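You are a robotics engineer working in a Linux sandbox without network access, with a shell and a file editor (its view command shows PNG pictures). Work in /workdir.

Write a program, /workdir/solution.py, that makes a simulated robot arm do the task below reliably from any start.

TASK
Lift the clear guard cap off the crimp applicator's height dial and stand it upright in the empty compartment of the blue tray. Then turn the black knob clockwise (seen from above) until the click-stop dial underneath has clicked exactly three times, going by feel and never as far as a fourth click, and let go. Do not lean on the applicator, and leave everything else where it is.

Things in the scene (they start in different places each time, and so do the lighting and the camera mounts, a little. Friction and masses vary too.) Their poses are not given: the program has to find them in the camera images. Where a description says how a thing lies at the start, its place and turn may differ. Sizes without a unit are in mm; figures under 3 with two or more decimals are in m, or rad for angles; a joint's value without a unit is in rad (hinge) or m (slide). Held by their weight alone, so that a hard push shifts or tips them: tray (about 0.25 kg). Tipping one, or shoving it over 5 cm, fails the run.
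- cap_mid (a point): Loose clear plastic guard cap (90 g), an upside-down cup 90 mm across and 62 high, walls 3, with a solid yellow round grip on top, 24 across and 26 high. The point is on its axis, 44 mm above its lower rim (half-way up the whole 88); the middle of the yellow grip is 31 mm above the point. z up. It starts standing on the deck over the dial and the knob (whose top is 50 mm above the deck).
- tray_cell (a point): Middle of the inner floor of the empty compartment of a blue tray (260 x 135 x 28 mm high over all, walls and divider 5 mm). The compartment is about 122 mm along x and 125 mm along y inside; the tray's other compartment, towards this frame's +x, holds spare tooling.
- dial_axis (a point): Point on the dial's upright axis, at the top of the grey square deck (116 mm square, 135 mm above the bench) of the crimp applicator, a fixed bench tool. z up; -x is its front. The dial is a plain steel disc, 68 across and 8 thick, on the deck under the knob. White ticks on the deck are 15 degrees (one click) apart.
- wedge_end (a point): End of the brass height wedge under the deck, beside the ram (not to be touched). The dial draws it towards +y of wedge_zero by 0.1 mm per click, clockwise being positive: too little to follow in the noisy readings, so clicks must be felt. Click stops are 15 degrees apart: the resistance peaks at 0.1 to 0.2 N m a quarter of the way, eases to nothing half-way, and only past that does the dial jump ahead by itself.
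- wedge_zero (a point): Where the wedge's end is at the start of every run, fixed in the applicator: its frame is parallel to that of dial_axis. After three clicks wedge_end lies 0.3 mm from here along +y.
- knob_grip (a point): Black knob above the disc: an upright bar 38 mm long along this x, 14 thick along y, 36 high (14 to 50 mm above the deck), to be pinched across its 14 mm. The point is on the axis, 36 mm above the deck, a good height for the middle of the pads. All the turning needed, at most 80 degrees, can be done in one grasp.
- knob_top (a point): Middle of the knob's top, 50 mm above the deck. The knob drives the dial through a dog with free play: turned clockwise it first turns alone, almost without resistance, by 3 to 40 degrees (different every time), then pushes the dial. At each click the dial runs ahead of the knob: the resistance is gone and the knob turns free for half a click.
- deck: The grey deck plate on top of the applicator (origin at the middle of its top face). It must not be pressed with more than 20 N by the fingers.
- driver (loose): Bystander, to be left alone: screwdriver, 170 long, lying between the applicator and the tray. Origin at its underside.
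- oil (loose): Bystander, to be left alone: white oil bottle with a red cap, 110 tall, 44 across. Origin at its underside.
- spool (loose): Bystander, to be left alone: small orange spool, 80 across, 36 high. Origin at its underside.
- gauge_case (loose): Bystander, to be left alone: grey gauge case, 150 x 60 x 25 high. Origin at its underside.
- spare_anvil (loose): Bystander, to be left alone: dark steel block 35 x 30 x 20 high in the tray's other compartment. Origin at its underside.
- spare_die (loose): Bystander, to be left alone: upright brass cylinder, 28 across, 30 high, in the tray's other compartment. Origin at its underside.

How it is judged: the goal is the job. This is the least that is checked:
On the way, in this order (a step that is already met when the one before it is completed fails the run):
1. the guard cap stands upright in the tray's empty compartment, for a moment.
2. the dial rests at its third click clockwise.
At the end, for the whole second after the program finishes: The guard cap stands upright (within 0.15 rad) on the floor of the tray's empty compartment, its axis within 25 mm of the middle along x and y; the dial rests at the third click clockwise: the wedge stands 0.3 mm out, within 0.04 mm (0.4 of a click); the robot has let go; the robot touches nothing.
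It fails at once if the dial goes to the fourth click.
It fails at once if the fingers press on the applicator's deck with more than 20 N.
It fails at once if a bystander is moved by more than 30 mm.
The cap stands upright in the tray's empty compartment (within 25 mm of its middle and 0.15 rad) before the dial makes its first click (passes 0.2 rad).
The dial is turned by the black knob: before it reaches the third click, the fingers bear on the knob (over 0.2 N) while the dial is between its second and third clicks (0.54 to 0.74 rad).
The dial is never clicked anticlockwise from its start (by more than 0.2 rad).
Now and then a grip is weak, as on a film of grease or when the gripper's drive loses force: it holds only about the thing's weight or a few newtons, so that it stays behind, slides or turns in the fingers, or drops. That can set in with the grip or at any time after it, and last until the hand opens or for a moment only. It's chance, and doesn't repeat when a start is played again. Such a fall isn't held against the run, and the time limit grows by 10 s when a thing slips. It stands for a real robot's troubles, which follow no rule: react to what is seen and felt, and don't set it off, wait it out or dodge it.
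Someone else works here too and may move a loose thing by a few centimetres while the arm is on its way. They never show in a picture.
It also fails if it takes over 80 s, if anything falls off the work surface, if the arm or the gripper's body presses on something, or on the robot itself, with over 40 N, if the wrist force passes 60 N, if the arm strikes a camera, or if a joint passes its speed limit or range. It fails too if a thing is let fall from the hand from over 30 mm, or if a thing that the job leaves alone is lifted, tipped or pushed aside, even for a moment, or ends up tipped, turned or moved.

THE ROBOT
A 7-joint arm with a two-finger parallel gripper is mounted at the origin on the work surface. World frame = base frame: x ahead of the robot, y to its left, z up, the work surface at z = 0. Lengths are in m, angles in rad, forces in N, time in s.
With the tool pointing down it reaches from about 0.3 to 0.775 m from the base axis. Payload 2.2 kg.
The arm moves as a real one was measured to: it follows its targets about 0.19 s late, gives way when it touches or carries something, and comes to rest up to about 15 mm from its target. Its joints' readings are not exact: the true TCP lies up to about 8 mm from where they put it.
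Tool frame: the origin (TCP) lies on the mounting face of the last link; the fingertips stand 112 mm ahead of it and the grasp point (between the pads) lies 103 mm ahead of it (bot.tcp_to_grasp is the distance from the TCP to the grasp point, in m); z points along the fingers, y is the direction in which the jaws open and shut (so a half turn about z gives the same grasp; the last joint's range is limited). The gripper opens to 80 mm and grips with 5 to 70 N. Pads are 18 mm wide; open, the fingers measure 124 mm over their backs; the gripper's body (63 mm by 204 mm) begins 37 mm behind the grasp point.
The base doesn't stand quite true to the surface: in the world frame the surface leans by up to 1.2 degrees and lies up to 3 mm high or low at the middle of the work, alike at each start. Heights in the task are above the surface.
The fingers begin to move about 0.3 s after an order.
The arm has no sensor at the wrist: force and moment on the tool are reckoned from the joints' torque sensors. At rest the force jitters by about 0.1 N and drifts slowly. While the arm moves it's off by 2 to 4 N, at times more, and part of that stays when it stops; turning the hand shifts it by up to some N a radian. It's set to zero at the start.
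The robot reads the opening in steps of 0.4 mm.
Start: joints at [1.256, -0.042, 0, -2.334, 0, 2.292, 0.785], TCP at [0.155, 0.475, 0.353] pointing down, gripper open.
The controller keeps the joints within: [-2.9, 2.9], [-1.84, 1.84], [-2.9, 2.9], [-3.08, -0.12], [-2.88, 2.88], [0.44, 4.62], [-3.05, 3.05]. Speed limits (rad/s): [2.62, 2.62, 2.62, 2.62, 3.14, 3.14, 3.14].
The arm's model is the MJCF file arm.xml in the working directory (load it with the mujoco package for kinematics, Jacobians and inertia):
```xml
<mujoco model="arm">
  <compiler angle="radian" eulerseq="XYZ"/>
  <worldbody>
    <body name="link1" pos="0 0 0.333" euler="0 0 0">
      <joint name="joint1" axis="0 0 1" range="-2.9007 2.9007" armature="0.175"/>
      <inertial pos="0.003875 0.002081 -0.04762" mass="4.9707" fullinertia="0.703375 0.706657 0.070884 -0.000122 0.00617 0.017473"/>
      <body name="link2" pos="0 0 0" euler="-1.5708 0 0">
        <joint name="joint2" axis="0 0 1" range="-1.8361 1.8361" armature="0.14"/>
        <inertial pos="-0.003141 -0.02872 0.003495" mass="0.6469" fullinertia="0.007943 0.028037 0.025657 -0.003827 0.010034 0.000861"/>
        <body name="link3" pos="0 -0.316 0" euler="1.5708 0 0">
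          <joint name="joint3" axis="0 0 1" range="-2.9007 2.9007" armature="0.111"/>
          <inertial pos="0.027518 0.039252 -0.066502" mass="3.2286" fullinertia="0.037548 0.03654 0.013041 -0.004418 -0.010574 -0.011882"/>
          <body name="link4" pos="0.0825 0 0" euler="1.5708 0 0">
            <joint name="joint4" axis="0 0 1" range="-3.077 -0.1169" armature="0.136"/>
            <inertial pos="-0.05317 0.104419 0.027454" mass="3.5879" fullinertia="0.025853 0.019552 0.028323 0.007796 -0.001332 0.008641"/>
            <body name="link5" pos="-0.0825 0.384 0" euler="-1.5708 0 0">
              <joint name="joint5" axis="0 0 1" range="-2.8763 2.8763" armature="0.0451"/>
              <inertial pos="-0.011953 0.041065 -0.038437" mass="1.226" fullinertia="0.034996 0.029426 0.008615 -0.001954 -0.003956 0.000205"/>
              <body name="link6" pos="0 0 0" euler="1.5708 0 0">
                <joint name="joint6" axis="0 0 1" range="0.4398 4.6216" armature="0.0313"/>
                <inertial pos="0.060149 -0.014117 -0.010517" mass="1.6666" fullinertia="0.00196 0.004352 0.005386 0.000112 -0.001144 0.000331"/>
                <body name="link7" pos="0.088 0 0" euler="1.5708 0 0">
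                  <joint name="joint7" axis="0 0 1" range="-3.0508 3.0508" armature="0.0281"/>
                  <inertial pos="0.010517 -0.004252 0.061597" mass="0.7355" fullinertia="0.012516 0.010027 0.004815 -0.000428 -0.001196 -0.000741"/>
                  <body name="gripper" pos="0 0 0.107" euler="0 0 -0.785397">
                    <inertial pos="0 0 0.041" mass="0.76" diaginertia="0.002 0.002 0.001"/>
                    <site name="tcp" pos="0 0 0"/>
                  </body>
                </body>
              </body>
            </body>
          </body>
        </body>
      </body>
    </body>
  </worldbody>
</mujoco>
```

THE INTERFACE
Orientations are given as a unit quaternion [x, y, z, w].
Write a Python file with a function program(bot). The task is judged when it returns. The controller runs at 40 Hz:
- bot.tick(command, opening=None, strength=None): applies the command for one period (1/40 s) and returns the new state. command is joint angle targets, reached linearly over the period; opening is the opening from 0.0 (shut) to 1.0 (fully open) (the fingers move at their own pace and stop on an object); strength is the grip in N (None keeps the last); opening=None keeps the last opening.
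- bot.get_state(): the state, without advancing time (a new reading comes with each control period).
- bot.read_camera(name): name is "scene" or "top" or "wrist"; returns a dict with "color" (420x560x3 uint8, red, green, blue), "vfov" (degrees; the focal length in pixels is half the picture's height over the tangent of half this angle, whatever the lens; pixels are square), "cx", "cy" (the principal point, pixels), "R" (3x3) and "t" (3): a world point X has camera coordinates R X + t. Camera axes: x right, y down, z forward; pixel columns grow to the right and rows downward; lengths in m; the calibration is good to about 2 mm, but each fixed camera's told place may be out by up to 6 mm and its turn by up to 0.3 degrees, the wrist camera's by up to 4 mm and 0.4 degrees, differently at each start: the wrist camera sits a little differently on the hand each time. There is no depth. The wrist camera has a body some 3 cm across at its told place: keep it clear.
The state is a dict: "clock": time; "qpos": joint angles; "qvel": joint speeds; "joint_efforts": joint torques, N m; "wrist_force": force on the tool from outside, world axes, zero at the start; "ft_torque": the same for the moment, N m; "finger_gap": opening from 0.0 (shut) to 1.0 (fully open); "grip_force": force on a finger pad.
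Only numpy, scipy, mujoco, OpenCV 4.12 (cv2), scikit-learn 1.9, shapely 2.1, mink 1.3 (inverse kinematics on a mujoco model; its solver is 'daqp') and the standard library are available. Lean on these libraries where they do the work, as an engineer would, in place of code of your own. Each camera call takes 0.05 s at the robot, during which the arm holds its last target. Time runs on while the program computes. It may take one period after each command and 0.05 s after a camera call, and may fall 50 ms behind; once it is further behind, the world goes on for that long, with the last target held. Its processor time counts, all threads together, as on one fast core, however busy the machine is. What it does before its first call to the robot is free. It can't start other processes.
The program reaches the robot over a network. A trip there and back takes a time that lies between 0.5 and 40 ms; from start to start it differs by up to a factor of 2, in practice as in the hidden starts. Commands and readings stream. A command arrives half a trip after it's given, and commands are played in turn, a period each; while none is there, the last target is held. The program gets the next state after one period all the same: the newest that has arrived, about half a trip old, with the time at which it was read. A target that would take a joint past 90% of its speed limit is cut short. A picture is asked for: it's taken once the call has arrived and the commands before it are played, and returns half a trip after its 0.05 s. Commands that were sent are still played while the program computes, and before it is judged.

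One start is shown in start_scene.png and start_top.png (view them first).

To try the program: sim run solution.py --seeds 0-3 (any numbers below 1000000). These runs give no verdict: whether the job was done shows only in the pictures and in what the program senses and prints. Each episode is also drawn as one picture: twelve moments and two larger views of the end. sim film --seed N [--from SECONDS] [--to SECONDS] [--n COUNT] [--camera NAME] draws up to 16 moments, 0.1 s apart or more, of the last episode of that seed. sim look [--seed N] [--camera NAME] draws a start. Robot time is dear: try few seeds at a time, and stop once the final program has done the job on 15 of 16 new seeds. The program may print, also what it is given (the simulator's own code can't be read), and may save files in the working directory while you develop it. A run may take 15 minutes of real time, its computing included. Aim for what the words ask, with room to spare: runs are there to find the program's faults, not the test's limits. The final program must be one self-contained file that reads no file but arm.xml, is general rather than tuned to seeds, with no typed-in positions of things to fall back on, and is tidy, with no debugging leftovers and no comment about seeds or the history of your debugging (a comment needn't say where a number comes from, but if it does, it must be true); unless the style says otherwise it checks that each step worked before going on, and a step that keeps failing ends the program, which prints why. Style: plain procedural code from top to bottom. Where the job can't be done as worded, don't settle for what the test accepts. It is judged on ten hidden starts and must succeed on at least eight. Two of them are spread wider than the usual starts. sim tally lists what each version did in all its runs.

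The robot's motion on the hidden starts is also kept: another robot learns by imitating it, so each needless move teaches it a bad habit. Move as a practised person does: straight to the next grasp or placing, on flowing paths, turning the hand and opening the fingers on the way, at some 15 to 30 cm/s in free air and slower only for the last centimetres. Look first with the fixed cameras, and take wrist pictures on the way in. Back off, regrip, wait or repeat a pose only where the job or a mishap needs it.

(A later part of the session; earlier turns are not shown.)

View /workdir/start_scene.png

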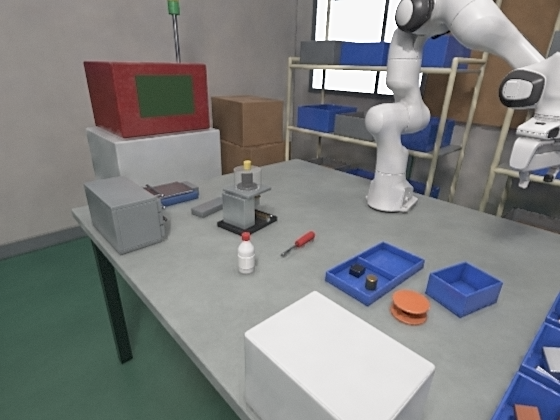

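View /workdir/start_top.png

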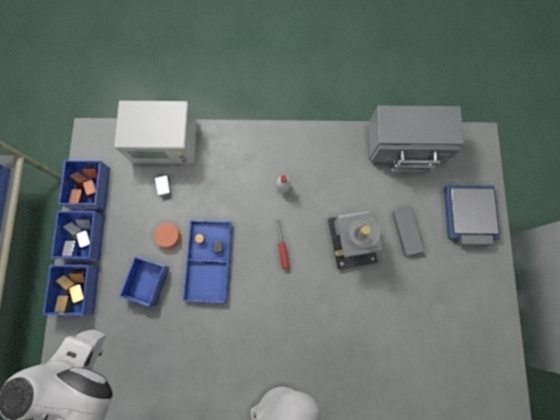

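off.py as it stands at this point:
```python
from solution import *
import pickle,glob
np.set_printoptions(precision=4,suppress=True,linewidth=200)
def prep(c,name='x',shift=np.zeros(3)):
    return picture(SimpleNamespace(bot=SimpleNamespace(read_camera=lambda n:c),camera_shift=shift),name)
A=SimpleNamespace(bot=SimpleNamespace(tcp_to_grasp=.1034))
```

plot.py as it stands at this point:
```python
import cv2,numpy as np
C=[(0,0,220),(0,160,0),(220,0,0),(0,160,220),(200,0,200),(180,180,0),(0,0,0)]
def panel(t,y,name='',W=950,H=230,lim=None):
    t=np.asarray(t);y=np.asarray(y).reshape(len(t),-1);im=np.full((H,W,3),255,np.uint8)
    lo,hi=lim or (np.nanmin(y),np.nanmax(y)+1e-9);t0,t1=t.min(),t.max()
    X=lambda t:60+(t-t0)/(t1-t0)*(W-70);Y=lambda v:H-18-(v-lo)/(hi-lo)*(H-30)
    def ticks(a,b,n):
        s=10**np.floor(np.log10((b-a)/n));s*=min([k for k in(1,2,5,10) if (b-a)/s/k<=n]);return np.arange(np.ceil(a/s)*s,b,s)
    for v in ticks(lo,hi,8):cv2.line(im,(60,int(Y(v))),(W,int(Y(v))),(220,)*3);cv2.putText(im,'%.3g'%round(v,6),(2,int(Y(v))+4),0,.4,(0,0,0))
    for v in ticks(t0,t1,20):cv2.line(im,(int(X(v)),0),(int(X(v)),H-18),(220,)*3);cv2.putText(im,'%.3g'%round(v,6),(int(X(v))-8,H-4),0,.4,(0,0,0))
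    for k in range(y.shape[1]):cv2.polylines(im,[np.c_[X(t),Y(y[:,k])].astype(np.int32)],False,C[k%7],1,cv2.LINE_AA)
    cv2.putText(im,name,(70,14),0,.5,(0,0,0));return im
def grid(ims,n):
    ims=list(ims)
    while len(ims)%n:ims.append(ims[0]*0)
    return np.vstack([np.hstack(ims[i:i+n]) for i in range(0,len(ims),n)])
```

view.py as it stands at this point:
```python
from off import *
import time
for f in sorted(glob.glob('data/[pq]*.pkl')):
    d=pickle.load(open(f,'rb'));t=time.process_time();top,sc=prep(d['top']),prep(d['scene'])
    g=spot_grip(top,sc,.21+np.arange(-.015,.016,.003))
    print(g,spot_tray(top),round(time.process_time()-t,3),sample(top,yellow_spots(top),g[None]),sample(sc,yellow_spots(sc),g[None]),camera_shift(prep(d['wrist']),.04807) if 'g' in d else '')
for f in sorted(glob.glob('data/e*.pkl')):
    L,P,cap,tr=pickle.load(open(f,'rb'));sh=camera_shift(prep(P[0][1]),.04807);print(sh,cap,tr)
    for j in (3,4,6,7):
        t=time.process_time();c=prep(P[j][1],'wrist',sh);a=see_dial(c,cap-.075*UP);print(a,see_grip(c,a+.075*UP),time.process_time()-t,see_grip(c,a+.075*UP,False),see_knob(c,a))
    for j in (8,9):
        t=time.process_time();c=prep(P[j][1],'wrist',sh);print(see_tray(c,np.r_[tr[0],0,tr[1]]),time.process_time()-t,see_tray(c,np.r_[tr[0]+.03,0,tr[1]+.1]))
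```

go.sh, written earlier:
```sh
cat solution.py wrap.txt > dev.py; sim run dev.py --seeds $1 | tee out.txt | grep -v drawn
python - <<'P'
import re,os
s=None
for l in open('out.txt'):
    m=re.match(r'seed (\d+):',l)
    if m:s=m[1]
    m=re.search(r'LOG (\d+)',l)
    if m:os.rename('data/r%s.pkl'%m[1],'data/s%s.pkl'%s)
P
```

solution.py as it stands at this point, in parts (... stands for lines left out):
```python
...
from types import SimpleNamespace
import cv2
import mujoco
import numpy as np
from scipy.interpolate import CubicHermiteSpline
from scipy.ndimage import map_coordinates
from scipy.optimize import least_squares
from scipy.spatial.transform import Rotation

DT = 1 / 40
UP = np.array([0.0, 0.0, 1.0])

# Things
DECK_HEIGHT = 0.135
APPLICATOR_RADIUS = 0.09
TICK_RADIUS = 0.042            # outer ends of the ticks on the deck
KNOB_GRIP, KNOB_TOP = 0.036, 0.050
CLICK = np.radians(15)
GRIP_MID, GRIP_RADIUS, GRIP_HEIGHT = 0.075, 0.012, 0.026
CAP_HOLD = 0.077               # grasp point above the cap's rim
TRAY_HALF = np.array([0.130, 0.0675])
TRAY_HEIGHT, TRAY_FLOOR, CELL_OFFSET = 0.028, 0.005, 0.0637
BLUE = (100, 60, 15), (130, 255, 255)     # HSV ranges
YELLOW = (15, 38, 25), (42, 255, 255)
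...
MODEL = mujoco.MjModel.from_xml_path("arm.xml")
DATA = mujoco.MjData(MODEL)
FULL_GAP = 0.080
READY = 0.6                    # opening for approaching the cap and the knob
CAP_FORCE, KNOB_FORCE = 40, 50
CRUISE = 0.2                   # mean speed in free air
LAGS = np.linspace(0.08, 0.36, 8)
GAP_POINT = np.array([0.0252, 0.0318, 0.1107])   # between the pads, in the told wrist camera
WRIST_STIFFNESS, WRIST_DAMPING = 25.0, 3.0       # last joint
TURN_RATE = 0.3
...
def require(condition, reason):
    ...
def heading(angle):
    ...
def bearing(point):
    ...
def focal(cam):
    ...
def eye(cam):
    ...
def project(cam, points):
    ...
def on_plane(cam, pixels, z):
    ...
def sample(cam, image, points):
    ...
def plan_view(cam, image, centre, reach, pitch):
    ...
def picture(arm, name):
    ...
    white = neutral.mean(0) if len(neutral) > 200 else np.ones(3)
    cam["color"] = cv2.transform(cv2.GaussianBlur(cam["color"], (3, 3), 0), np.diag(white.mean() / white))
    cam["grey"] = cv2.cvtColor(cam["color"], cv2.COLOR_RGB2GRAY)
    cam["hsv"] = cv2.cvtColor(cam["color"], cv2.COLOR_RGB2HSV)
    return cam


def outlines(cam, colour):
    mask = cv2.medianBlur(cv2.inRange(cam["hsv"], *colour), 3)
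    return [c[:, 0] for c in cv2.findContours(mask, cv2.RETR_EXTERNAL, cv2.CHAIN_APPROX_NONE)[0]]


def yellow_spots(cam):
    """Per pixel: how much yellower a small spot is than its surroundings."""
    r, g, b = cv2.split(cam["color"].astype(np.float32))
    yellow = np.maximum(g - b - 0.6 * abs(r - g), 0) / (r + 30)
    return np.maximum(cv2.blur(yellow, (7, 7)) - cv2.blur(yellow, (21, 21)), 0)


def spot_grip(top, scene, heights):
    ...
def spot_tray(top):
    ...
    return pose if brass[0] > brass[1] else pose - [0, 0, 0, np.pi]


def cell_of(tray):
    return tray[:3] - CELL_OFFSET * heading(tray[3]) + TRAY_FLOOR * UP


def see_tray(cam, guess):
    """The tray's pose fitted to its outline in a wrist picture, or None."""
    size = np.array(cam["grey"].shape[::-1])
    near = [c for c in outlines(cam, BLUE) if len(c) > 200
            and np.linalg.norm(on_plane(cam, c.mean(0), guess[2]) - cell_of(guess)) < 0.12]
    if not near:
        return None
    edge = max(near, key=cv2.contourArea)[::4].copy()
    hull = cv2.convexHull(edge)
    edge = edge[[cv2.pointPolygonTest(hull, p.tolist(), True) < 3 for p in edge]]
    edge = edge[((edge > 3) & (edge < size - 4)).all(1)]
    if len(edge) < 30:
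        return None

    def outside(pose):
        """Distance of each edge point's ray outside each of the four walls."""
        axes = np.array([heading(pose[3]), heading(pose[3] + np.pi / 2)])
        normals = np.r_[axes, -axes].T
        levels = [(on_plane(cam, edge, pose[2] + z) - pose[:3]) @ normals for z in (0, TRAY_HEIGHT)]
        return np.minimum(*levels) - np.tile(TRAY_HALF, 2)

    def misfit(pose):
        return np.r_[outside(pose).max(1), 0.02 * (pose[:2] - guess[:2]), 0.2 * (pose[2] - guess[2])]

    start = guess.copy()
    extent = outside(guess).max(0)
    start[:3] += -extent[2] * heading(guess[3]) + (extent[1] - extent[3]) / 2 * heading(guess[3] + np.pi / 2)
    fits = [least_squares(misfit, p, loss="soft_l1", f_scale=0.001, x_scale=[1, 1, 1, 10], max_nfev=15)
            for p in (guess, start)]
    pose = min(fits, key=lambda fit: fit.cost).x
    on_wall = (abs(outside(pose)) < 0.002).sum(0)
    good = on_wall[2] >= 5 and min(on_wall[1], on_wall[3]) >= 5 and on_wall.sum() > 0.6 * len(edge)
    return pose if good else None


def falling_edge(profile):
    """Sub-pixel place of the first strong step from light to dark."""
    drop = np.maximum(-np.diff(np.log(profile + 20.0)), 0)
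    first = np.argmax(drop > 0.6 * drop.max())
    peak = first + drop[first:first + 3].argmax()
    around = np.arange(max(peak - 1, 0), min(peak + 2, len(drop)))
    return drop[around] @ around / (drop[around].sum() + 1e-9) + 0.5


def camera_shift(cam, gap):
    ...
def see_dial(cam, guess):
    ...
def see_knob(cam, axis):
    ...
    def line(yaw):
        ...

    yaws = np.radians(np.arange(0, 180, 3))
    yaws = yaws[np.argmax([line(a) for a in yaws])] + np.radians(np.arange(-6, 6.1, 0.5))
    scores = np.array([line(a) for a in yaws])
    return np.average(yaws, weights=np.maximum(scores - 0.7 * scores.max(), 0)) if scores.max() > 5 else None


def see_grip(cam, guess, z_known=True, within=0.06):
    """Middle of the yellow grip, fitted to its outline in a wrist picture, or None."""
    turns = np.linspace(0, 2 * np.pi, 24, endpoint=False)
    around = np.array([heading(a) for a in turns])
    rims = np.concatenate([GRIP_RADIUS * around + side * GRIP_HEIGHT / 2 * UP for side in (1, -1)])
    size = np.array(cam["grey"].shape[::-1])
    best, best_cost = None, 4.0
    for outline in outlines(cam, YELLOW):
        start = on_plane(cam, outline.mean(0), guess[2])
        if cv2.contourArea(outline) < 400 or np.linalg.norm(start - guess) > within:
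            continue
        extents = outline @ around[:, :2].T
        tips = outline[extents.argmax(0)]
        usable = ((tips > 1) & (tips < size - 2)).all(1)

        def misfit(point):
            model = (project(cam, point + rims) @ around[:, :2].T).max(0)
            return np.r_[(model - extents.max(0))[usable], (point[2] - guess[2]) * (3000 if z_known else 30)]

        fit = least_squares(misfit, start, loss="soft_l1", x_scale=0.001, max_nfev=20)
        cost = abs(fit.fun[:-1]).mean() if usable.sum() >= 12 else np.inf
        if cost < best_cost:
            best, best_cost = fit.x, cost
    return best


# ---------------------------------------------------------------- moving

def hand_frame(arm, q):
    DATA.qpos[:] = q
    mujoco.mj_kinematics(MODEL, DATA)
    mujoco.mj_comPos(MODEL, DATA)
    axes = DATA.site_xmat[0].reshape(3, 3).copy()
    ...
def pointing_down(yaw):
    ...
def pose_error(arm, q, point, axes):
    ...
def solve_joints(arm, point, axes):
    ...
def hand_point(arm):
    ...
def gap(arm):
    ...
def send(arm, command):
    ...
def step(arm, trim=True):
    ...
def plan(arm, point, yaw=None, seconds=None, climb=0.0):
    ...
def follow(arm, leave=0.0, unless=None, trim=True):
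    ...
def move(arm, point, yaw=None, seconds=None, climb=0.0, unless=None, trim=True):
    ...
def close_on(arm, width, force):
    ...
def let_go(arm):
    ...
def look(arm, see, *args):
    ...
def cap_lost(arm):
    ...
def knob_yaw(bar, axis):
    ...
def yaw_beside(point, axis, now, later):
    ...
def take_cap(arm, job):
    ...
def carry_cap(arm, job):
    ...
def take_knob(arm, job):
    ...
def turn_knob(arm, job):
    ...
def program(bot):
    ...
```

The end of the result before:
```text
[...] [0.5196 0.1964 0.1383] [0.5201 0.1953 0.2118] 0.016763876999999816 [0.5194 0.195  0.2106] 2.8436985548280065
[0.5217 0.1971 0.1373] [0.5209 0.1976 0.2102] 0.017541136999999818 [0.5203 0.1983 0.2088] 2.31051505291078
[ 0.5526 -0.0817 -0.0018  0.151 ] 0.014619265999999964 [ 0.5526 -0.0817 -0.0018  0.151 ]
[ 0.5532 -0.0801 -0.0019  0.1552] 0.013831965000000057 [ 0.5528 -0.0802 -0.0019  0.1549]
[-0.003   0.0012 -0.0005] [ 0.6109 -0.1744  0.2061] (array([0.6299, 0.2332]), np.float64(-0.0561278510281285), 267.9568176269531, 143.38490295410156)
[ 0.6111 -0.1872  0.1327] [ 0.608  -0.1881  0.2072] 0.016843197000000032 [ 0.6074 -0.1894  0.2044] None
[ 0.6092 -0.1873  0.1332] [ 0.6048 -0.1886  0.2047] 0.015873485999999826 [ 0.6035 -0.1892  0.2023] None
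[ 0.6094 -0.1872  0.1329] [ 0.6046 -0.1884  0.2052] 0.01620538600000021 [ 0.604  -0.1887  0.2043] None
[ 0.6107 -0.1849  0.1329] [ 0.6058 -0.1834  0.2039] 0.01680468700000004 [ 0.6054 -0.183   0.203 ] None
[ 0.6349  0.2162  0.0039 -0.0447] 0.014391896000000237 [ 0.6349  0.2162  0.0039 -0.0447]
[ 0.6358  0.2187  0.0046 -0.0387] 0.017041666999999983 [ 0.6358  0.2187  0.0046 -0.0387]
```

```bash
cd /workdir; bash go.sh 0-1
cat > show.py <<'E'
from off import *
from plot import *
import sys
cols=[];ims=[]
for sd in sys.argv[1:]:
    G=pickle.load(open('data/s%s.pkl'%sd,'rb'));L=G['L'];print('seed',sd)
    g=lambda n:np.array([s[n] for q,s,o in L]);t=g('clock');qc=np.array([q for q,s,o in L]);qm=g('qpos')
    for n,i,p,a,r,ct in G['E']:
        P,R=hand_frame(A,qm[min(i,len(t)-1)]);print('  %.2f %s'%(t[min(i,len(t)-1)],n),r,'| hand',P,'yaw %.3f'%bearing(R[:,0]),R[:2,2],'%.3f'%ct if n[:3]=='see' else '')
    pm=np.array([hand_frame(A,q)[0] for q in qm]);v=np.linalg.norm(np.gradient(pm,t,axis=0),axis=1)
    load=25*(qc[:,6]-qm[:,6])-3*g('qvel')[:,6]
    e=[e for e in G['E'] if e[0]=='close_on'];k=slice(e[-1][1]-20 if e else 0,None)
    cols.append(np.vstack([panel(t,np.c_[pm,v]),panel(t,g('wrist_force'),'F'),panel(t,np.c_[g('grip_force'),g('finger_gap')*80],'grip'),panel(t[k],load[k],'load'),panel(np.degrees(qm[k,6]-qm[k,6][20]),load[k],'load'),panel(t[k],g('ft_torque')[k,2],'Mz'),panel(t[k],1000*(pm[k]-pm[k][0]),'p')]))
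    ims+=[c['color'] for i,n,c in G['P'] if n=='wrist'][1:]
cv2.imwrite('pics/a.png',np.hstack(cols));cv2.imwrite('pics/w.png',cv2.resize(grid(ims,4)[...,::-1],None,fx=.8,fy=.8,interpolation=cv2.INTER_AREA))
E
python show.py 0 1
```

View /workdir/pics/a.png

View /workdir/pics/w.png

```text
seed 0: ran (20.41 s)
  peaks (forces smoothed over 0.04 s; joint_speed as a share of its limit): {'wrist_N': 7.72, 'joint_speed': 0.49}
  printed:
    [23.0798 38.5287 53.174 ]
    LOG 2685571761
seed 1: ran (22.62 s)
  peaks (forces smoothed over 0.04 s; joint_speed as a share of its limit): {'wrist_N': 7.43, 'joint_speed': 0.28}
  printed:
    [20.7672 36.2394 50.8935]
    LOG 2689169012
2 run
seed 0
  0.15 spot_grip [0.5234 0.2033 0.222 ] | hand [0.1551 0.4757 0.2508] yaw 1.256 [0.0005 0.0017] 
  0.15 spot_tray [ 0.56   -0.08    0.      0.1047] | hand [0.1551 0.4757 0.2508] yaw 1.256 [0.0005 0.0017] 
  1.00 camera_shift [0.002  0.0023 0.001 ] | hand [0.2396 0.4269 0.2709] yaw 1.060 [0.0022 0.0059] 
  2.59 see_dial [0.5195 0.195  0.137 ] | hand [0.5189 0.1994 0.3112] yaw 0.392 [0.0119 0.0041] 0.011
  2.59 see_grip [0.5206 0.1949 0.2119] | hand [0.5189 0.1994 0.3112] yaw 0.392 [0.0119 0.0041] 0.005
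  3.21 see_dial [0.5194 0.1956 0.138 ] | hand [0.5236 0.1981 0.2594] yaw 0.374 [-0.011  -0.0056] 0.008
  3.21 see_grip [0.5203 0.1948 0.212 ] | hand [0.5236 0.1981 0.2594] yaw 0.374 [-0.011  -0.0056] 0.004
  4.63 close_on True | hand [0.5201 0.1945 0.2137] yaw 0.370 [ 0.0006 -0.0018] 
  4.63 take_cap True | hand [0.5201 0.1945 0.2137] yaw 0.370 [ 0.0006 -0.0018] 
  5.50 see_dial [0.5195 0.1959 0.138 ] | hand [0.524  0.196  0.2656] yaw 0.370 [0.0158 0.0048] 0.008
  5.50 see_knob 2.2526472302309655 | hand [0.524  0.196  0.2656] yaw 0.370 [0.0158 0.0048] 0.008
  7.02 see_tray [ 0.551  -0.0846 -0.0032  0.1506] | hand [ 0.4931 -0.0849  0.2418] yaw 1.274 [-0.0114  0.0022] 0.012
  7.64 see_tray None | hand [ 0.4866 -0.0918  0.1596] yaw 1.319 [-0.01    0.0006] 0.011
  9.49 let_go None | hand [ 0.4852 -0.0937  0.0763] yaw 1.330 [ 0.     -0.0033] 
  9.49 carry_cap None | hand [ 0.4852 -0.0937  0.0763] yaw 1.330 [ 0.     -0.0033] 
  11.93 see_dial [0.5203 0.1936 0.1385] | hand [0.5139 0.1896 0.2717] yaw 2.222 [0.0176 0.0083] 0.008
  11.93 see_knob 2.25494600520972 | hand [0.5139 0.1896 0.2717] yaw 2.222 [0.0176 0.0083] 0.008
  12.59 see_dial [0.521  0.1946 0.1393] | hand [0.5229 0.1946 0.2207] yaw 2.255 [-0.0052  0.0002] 0.012
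  12.59 see_knob 2.2564749205967103 | hand [0.5229 0.1946 0.2207] yaw 2.255 [-0.0052  0.0002] 0.008
  14.22 close_on True | hand [0.5222 0.1948 0.1753] yaw 2.256 [0.0047 0.0042] 
  14.22 take_knob True | hand [0.5222 0.1948 0.1753] yaw 2.256 [0.0047 0.0042] 
  18.02 turn_knob None | hand [0.5204 0.1946 0.1752] yaw 1.224 [0.0033 0.0035] 
  18.49 let_go None | hand [0.5204 0.1945 0.175 ] yaw 1.216 [0.003  0.0034] 
seed 1
  0.16 spot_grip [ 0.6124 -0.176   0.201 ] | hand [0.1551 0.4757 0.2508] yaw 1.256 [0.0005 0.0017] 
  0.16 spot_tray [ 0.63    0.235   0.     -0.0349] | hand [0.1551 0.4757 0.2508] yaw 1.256 [0.0005 0.0017] 
  1.00 camera_shift [-0.0029  0.0015 -0.0001] | hand [0.1963 0.4348 0.2575] yaw 1.147 [0.0004 0.0028] 
  4.28 see_dial [ 0.6094 -0.1867  0.1325] | hand [ 0.6074 -0.1779  0.2898] yaw -0.266 [ 0.0063 -0.0055] 0.012
  4.28 see_grip [ 0.6054 -0.1875  0.2054] | hand [ 0.6074 -0.1779  0.2898] yaw -0.266 [ 0.0063 -0.0055] 0.004
  4.89 see_dial [ 0.6095 -0.1862  0.1334] | hand [ 0.61   -0.1873  0.2519] yaw -0.287 [-0.0126 -0.0006] 0.012
  4.89 see_grip [ 0.6041 -0.1869  0.2045] | hand [ 0.61   -0.1873  0.2519] yaw -0.287 [-0.0126 -0.0006] 0.004
  6.32 close_on True | hand [ 0.6038 -0.1867  0.2072] yaw -0.279 [-0.0008 -0.0038] 
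  6.32 take_cap True | hand [ 0.6038 -0.1867  0.2072] yaw -0.279 [-0.0008 -0.0038] 
  7.18 see_dial [ 0.6098 -0.1865  0.1334] | hand [ 0.6076 -0.1882  0.2576] yaw -0.280 [ 0.0165 -0.0079] 0.008
  7.18 see_knob -0.005720392688082014 | hand [ 0.6076 -0.1882  0.2576] yaw -0.280 [ 0.0165 -0.0079] 0.012
  9.41 see_tray None | hand [0.561  0.2349 0.2378] yaw -0.132 [-0.0059  0.0076] 0.012
  10.03 see_tray [ 0.6644  0.2172  0.0042 -0.0408] | hand [0.5645 0.237  0.1619] yaw -0.140 [-0.0061  0.0066] 0.016
  11.38 let_go None | hand [0.6009 0.2211 0.0977] yaw -0.173 [0.0023 0.0054] 
  11.38 carry_cap None | hand [0.6009 0.2211 0.0977] yaw -0.173 [0.0023 0.0054] 
  14.34 see_dial [ 0.6096 -0.187   0.1329] | hand [ 0.6037 -0.1821  0.2657] yaw -0.012 [-0.0053  0.0058] 0.012
  14.34 see_knob -0.010064495269867984 | hand [ 0.6037 -0.1821  0.2657] yaw -0.012 [-0.0053  0.0058] 0.012
  15.01 see_dial [ 0.6103 -0.1868  0.1345] | hand [ 0.6136 -0.1865  0.2144] yaw -0.008 [-0.0019  0.0043] 0.011
  15.01 see_knob -0.009138319675545462 | hand [ 0.6136 -0.1865  0.2144] yaw -0.008 [-0.0019  0.0043] 0.008
  16.63 close_on True | hand [ 0.6101 -0.186   0.1705] yaw -0.003 [-0.0008 -0.0018] 
  16.63 take_knob True | hand [ 0.6101 -0.186   0.1705] yaw -0.003 [-0.0008 -0.0018] 
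  20.23 turn_knob None | hand [ 0.6109 -0.1842  0.1706] yaw -0.987 [ 0.0006 -0.0008] 
  20.71 let_go None | hand [ 0.6103 -0.1862  0.1705] yaw -0.998 [ 0.0007 -0.0008]
```

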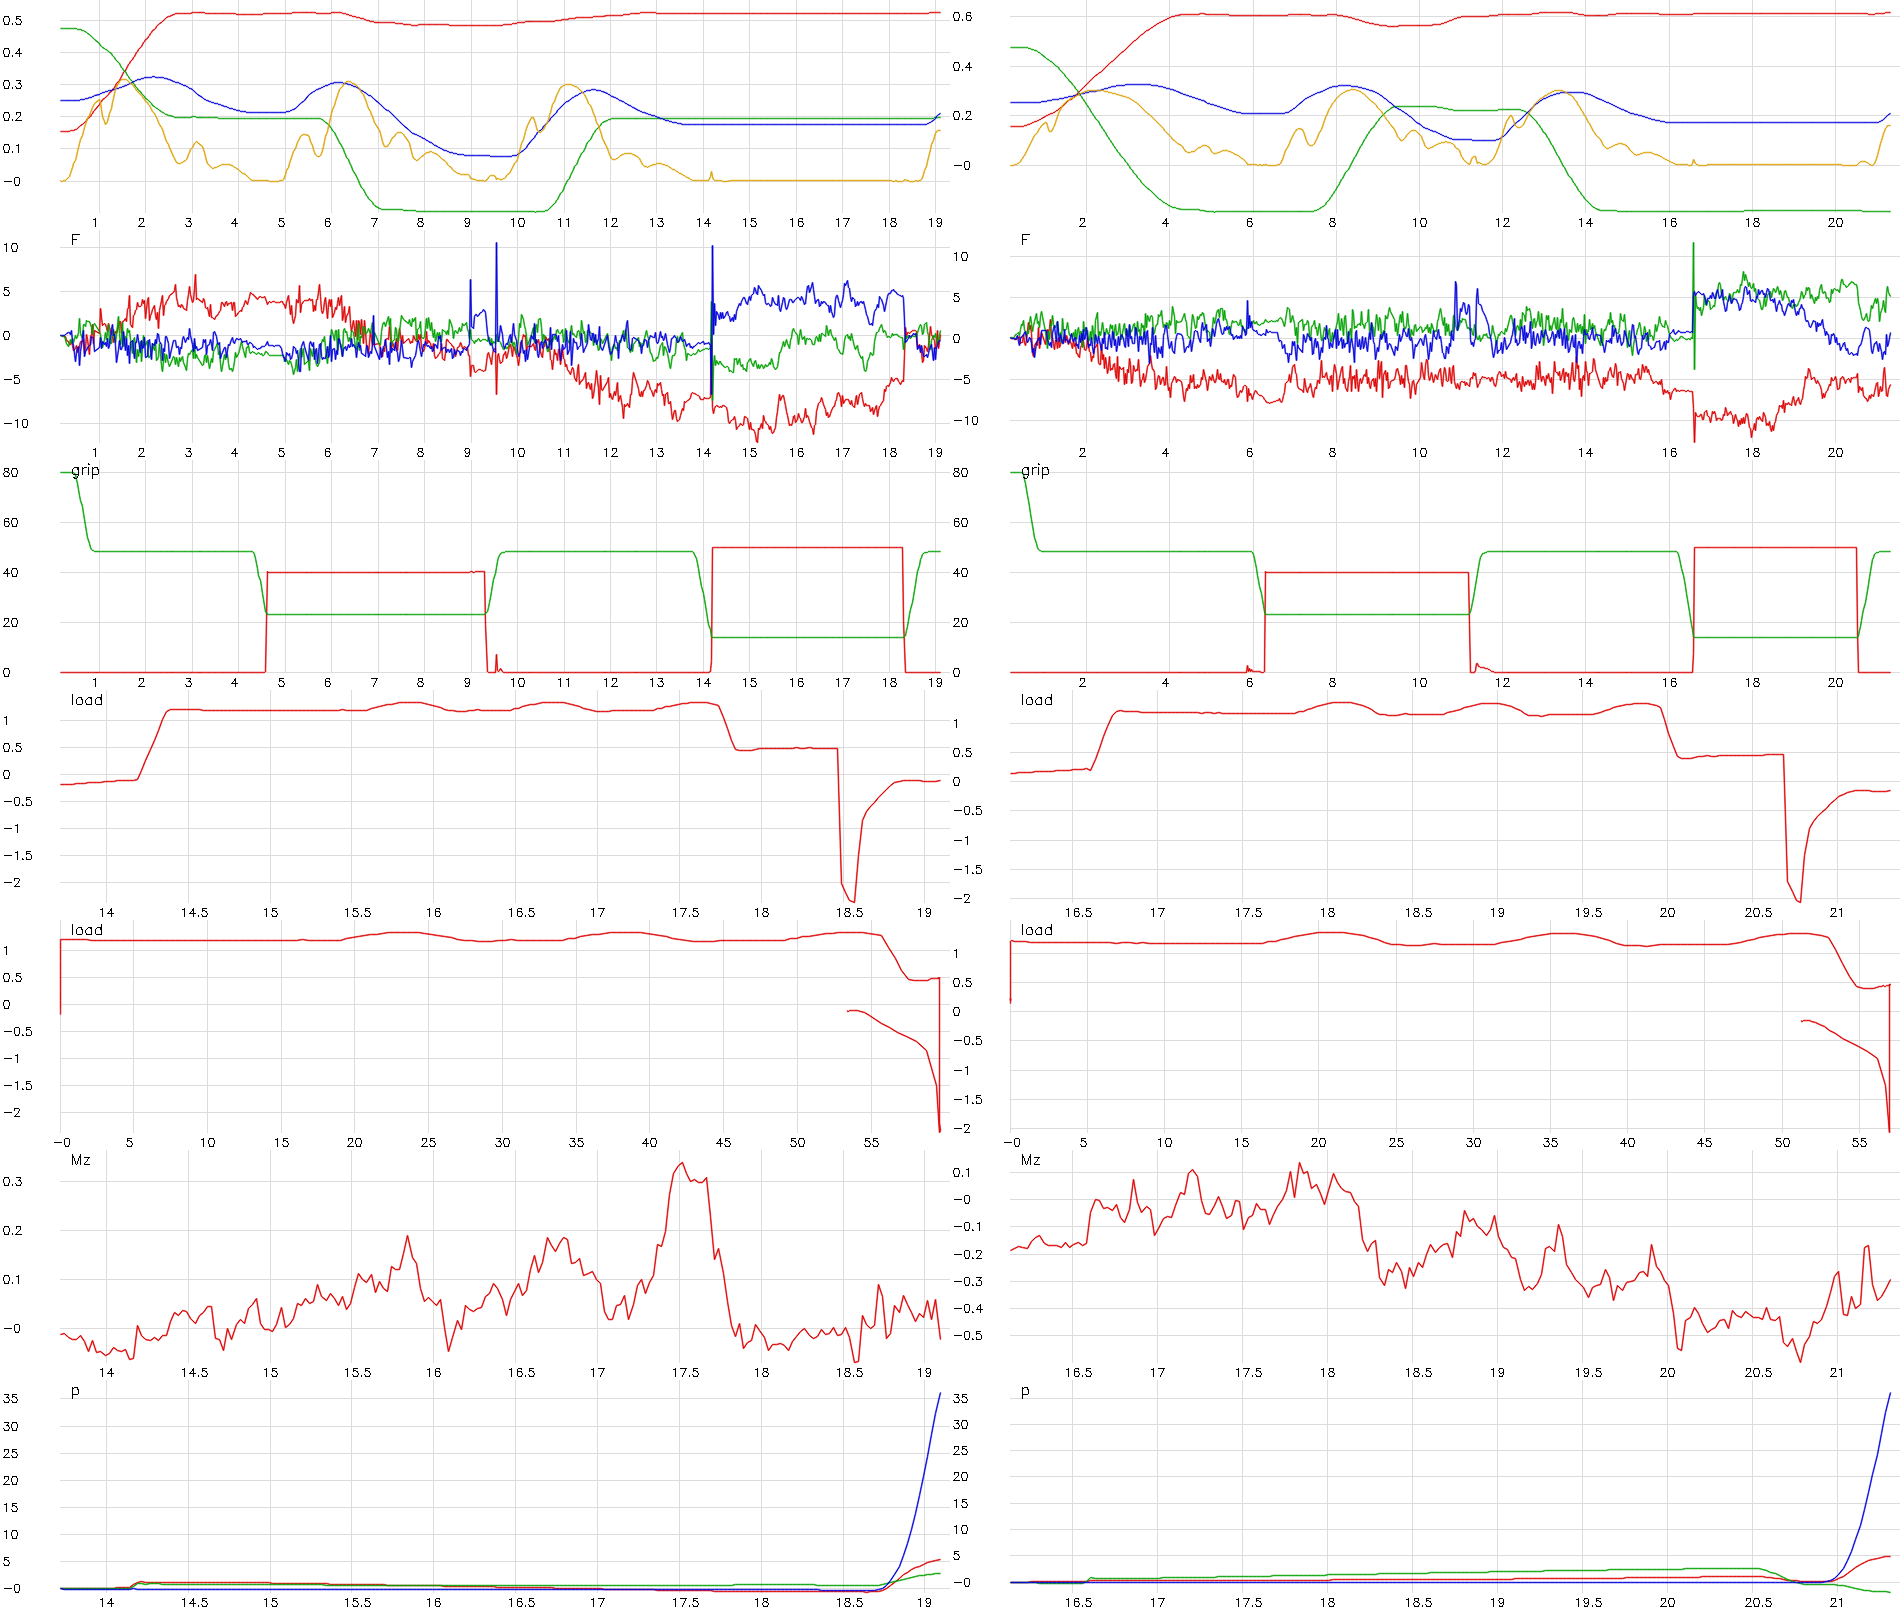

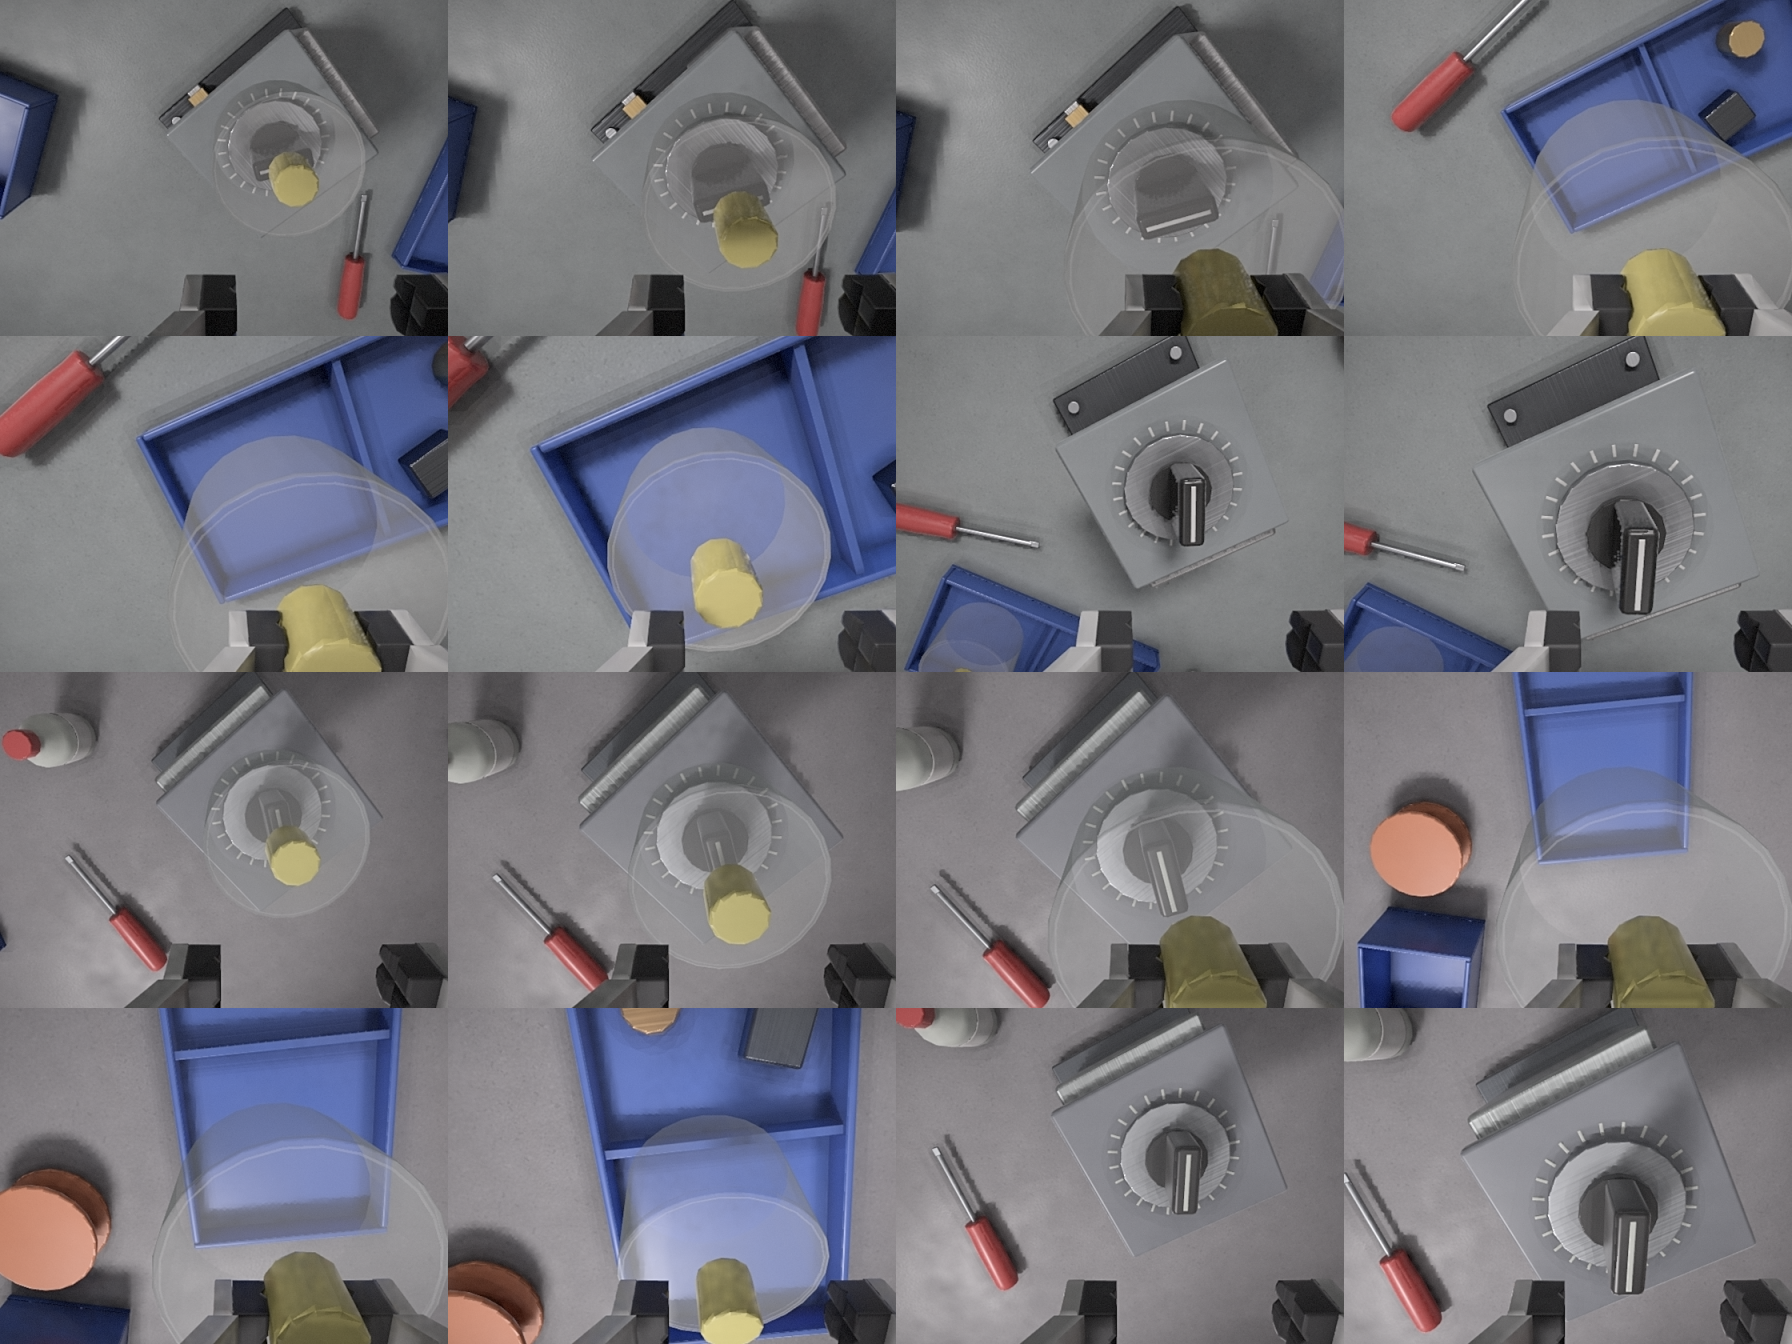

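```bash
cd /workdir; cat > view.py <<'E'
from off import *
from plot import *
import solution
ims=[]
for sd in (0,1):
    G=pickle.load(open('data/s%s.pkl'%sd,'rb'));sh=[e[4] for e in G['E'] if e[0]=='camera_shift'][0]
    for n,i,p,a,r,ct in G['E']:
        if n=='see_tray':
            c=prep(G['P'][p][2],'wrist',sh);f=c['color'].astype(np.float32)
            b=cv2.GaussianBlur((f[...,2]-(f[...,0]+f[...,1])/2)/(f[...,2]+20),(5,5),0)
            im=cv2.applyColorMap(np.uint8(np.clip((b+.05)/.35,0,1)*255),cv2.COLORMAP_TURBO);ims.append(im)
    for R in (.042,.041,.040):
        solution.TICK_RADIUS=R
        print(R,np.array([np.r_[see_dial(prep(G['P'][p][2],'wrist',sh),a[0]),eye(G['P'][p][2])[2]] for n,i,p,a,r,ct in G['E'] if n=='see_dial']).T*1000)
cv2.imwrite('pics/w.png',grid(ims,2))
E
python view.py
```

View /workdir/pics/w.png

```text
0.042 [[519.4525 519.4356 519.5467 520.2843 520.9937]
 [195.0187 195.6273 195.8773 193.577  194.6375]
 [136.9989 138.0086 138.0086 138.5325 139.3432]
 [399.2926 349.8837 338.4493 358.4495 309.3915]]
0.041 [[520.6529 520.9421 521.0149 518.5218 519.4158]
 [196.4659 196.9658 197.116  194.3239 195.5647]
 [143.2496 143.057  142.7864 143.7715 143.3969]
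 [399.2926 349.8837 338.4493 358.4495 309.3915]]
0.04 [[521.8534 522.4486 522.4831 516.7593 517.8379]
 [197.9131 198.3043 198.3546 195.0709 196.492 ]
 [149.5003 148.1054 147.5643 149.0105 147.4506]
 [399.2926 349.8837 338.4493 358.4495 309.3915]]
0.042 [[ 609.367   609.4861  609.8282  609.5637  610.2809]
 [-186.7311 -186.218  -186.4812 -186.9687 -186.7574]
 [ 132.4524  133.4298  133.4298  132.9029  134.5015]
 [ 379.3301  339.2348  330.3846  354.7622  302.9181]]
0.041 [[ 611.0349  611.3318  611.5457  611.1403  612.0738]
 [-186.3673 -186.1526 -186.4621 -186.2261 -186.2289]
 [ 138.3182  138.3168  138.1071  138.1718  138.4981]
 [ 379.3301  339.2348  330.3846  354.7622  302.9181]]
0.04 [[ 612.7029  613.1775  613.2633  612.7169  613.8666]
 [-186.0036 -186.0872 -186.4431 -185.4834 -185.7005]
 [ 144.184   143.2038  142.7844  143.4408  142.4947]
 [ 379.3301  339.2348  330.3846  354.7622  302.9181]]
```

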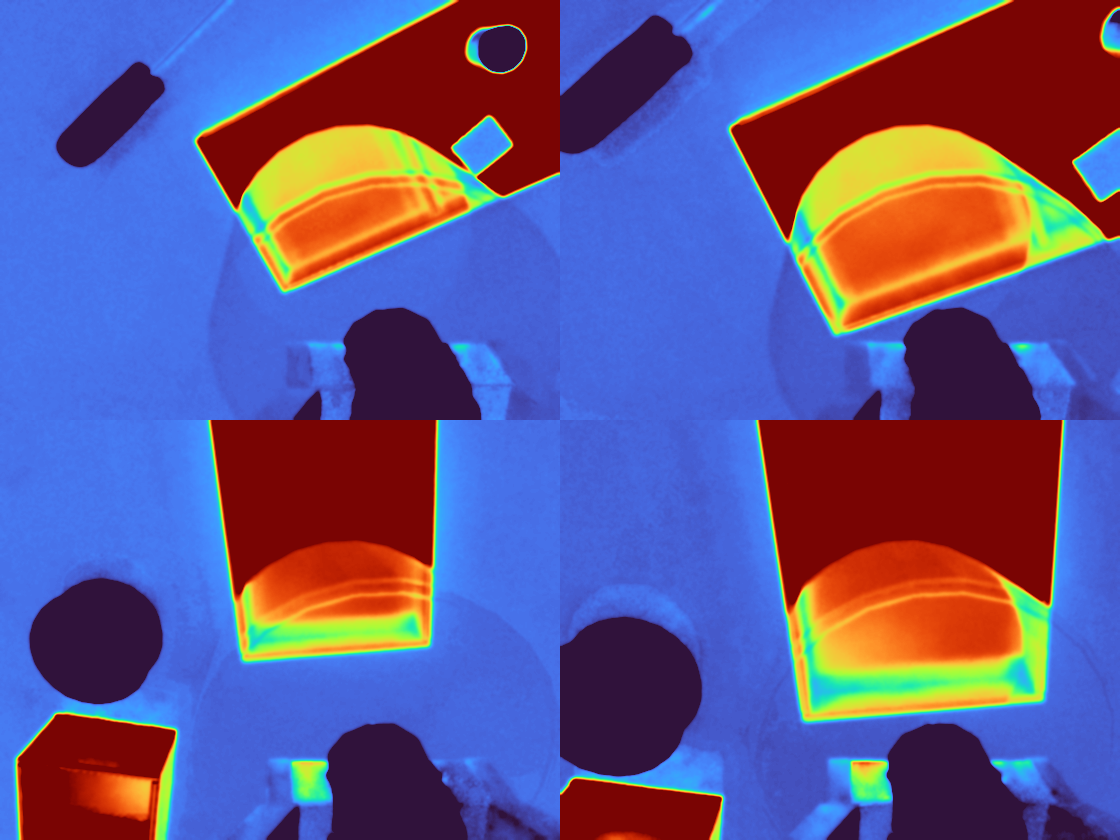

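```bash
cd /workdir; python - <<'E'
s=open('solution.py').read()
s=s.replace("TICK_RADIUS = 0.042 ","TICK_RADIUS = 0.041 ")
a=s.index('def see_tray');b=s.index('def falling_edge')
s=s[:a]+'''def see_tray(cam, guess):
    """The tray's pose fitted to its outline in a wrist picture, even through the cap, or None."""
    r, g, b = cv2.split(cam["color"].astype(np.float32))
    blue = cv2.GaussianBlur((b - (r + g) / 2) / (b + 20), (5, 5), 0)
    mask = cv2.morphologyEx((blue > 0.08).astype(np.uint8), cv2.MORPH_CLOSE, np.ones((7, 7), np.uint8))
    lines = [c for c in outlines(mask) if len(c) > 200]
    if not lines:
        return None
    edge = np.concatenate([c[::4] for c in lines])
    ahead, behind = (np.concatenate([np.roll(c, n, axis=0)[::4] for c in lines]) for n in (-6, 6))
    tangent = on_plane(cam, ahead, guess[2]) - on_plane(cam, behind, guess[2])
    facing = np.arctan2(tangent[:, 1], tangent[:, 0]) - np.pi / 2
    wall = np.round((facing - guess[3]) / (np.pi / 2)).astype(int) % 4    # +x, +y, -x, -y
    inside = ((edge > 3) & (edge < np.array(mask.shape[::-1]) - 4)).all(1)
    edge, wall = edge[inside], wall[inside]

    def outside(pose):
        """How far each edge point's ray passes outside its wall."""
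        normals = np.array([heading(pose[3] + k * np.pi / 2) for k in range(4)])[wall]
        levels = [((on_plane(cam, edge, pose[2] + z) - pose[:3]) * normals).sum(1) for z in (0, TRAY_HEIGHT)]
        return np.minimum(*levels) - TRAY_HALF[wall % 2]

    # The edge points vote for a shift along and across the tray at each turn.
    shifts, most = np.arange(-0.07, 0.07, 0.002), 0
    for turn in np.arange(-0.36, 0.37, 0.03):
        pose = guess + [0, 0, 0, turn]
        votes = np.exp(-((outside(pose) * np.where(wall < 2, 1, -1) - shifts[:, None]) / 0.004) ** 2)
        along, across = votes[:, wall % 2 == 0].sum(1), votes[:, wall % 2 == 1].sum(1)
        if along.max() + across.max() >= most:
            most, start = along.max() + across.max(), pose
            start[:3] += shifts[along.argmax()] * heading(pose[3])
            start[:3] += shifts[across.argmax()] * heading(pose[3] + np.pi / 2)
    pose = least_squares(lambda p: np.r_[outside(p), 0.1 * (p[2] - guess[2])], start, loss="cauchy",
                         f_scale=0.0015, x_scale=[1, 1, 1, 10], max_nfev=20).x
    found = np.bincount(wall[abs(outside(pose)) < 0.002], minlength=4)
    return pose if found[1:].min() >= 12 and abs(pose[2] - guess[2]) < 0.02 else None


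'''+s[b:]
a=s.index('def outlines');b=s.index('def yellow_spots')
s=s[:a]+'''def outlines(mask):
    return [c[:, 0] for c in cv2.findContours(mask, cv2.RETR_EXTERNAL, cv2.CHAIN_APPROX_NONE)[0]]


'''+s[b:]
a=s.index('def see_grip');b=s.index('# ---------------------------------------------------------------- moving')
s=s[:a]+'''def see_grip(cam, guess, z_known=False, within=0.06):
    """Middle of the yellow grip, fitted to its outline in a wrist picture, or None."""
    around = np.array([heading(a) for a in CLICK * np.arange(24)])
    rims = np.concatenate([GRIP_RADIUS * around + side * GRIP_HEIGHT / 2 * UP for side in (1, -1)])
    size = np.array(cam["grey"].shape[::-1])
    best, least = None, 3.0
    for outline in outlines(cv2.medianBlur(cv2.inRange(cam["hsv"], *YELLOW), 3)):
        start = on_plane(cam, outline.mean(0), guess[2])
        extents = outline @ around[:, :2].T
        tips = outline[extents.argmax(0)]
        usable = ((tips > 1) & (tips < size - 2)).all(1)
        if cv2.contourArea(outline) < 400 or np.linalg.norm(start - guess) > within or usable.sum() < 12:
            continue

        def misfit(free):
            point = np.r_[free, guess[2]][:3]
            model = (project(cam, point + rims) @ around[:, :2].T).max(0)
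            return (model - OUTLINE_INSET - extents.max(0))[usable]

        fit = least_squares(misfit, start[:2] if z_known else start, loss="soft_l1", x_scale=0.001, max_nfev=20)
        if abs(fit.fun).mean() < least:
            best, least = np.r_[fit.x, guess[2]][:3], abs(fit.fun).mean()
    return best


'''+s[b:]
s=s.replace("\n\n# Robot","\nOUTLINE_INSET = 1.5            # pixels that the colour mask loses at the grip's edge\n\n# Robot")
open('solution.py','w').write(s)
E
cat > view.py <<'E'
from off import *
import time
for sd in (0,1):
    G=pickle.load(open('data/s%s.pkl'%sd,'rb'));sh=[e[4] for e in G['E'] if e[0]=='camera_shift'][0]
    g=[e[4] for e in G['E'] if e[0]=='spot_tray'][0]
    for n,i,p,a,r,ct in G['E']:
        if n=='see_tray':
          for p in (p,p+1):
            t=time.process_time();c=prep(G['P'][p][2],'wrist',sh);print(see_tray(c,g),time.process_time()-t,see_tray(c,g+[.03,-.03,0,.2]))
        if n=='see_grip':
            c=prep(G['P'][p][2],'wrist',sh);ax=see_dial(c,a[0]-.075*UP);print('grip',ax+.075*UP,see_grip(c,ax+.075*UP,True),see_grip(c,a[0]))
E
python view.py
```

```text
grip [0.5207 0.1967 0.2189] [0.5224 0.1972 0.2189] [0.5224 0.1971 0.2187]
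grip [0.5211 0.197  0.2181] [0.5231 0.1974 0.2181] [0.5217 0.1961 0.215 ]
[ 0.5513 -0.082   0.0017  0.148 ] 0.011125174000000015 [ 0.5513 -0.082   0.0017  0.1482]
[ 0.5521 -0.0809 -0.0003  0.1545] 0.011666844000000065 [ 0.5521 -0.0809 -0.0003  0.1545]
[ 0.5521 -0.0809 -0.0003  0.1545] 0.011385433999999917 [ 0.5521 -0.0809 -0.0003  0.1545]
[ 0.5527 -0.0809 -0.001   0.1496] 0.012822085000000039 [ 0.5527 -0.0809 -0.001   0.1499]
grip [ 0.6112 -0.1864  0.2139] [ 0.6092 -0.1867  0.2139] [ 0.6066 -0.1873  0.208 ]
grip [ 0.6113 -0.1862  0.2128] [ 0.6094 -0.1865  0.2128] [ 0.6059 -0.1868  0.2073]
[ 0.6367  0.2175  0.0091 -0.0431] 0.013554384999999947 [ 0.6367  0.2175  0.0091 -0.043 ]
[ 0.6364  0.2188  0.0061 -0.0411] 0.012171624999999908 [ 0.6364  0.2188  0.0061 -0.0411]
[ 0.6364  0.2188  0.0061 -0.0411] 0.012137743999999895 [ 0.6364  0.2188  0.0061 -0.0411]
[ 0.6686  0.2169  0.0066 -0.0389] 0.016078725999999932 [ 0.6687  0.2169  0.0066 -0.0391]
```

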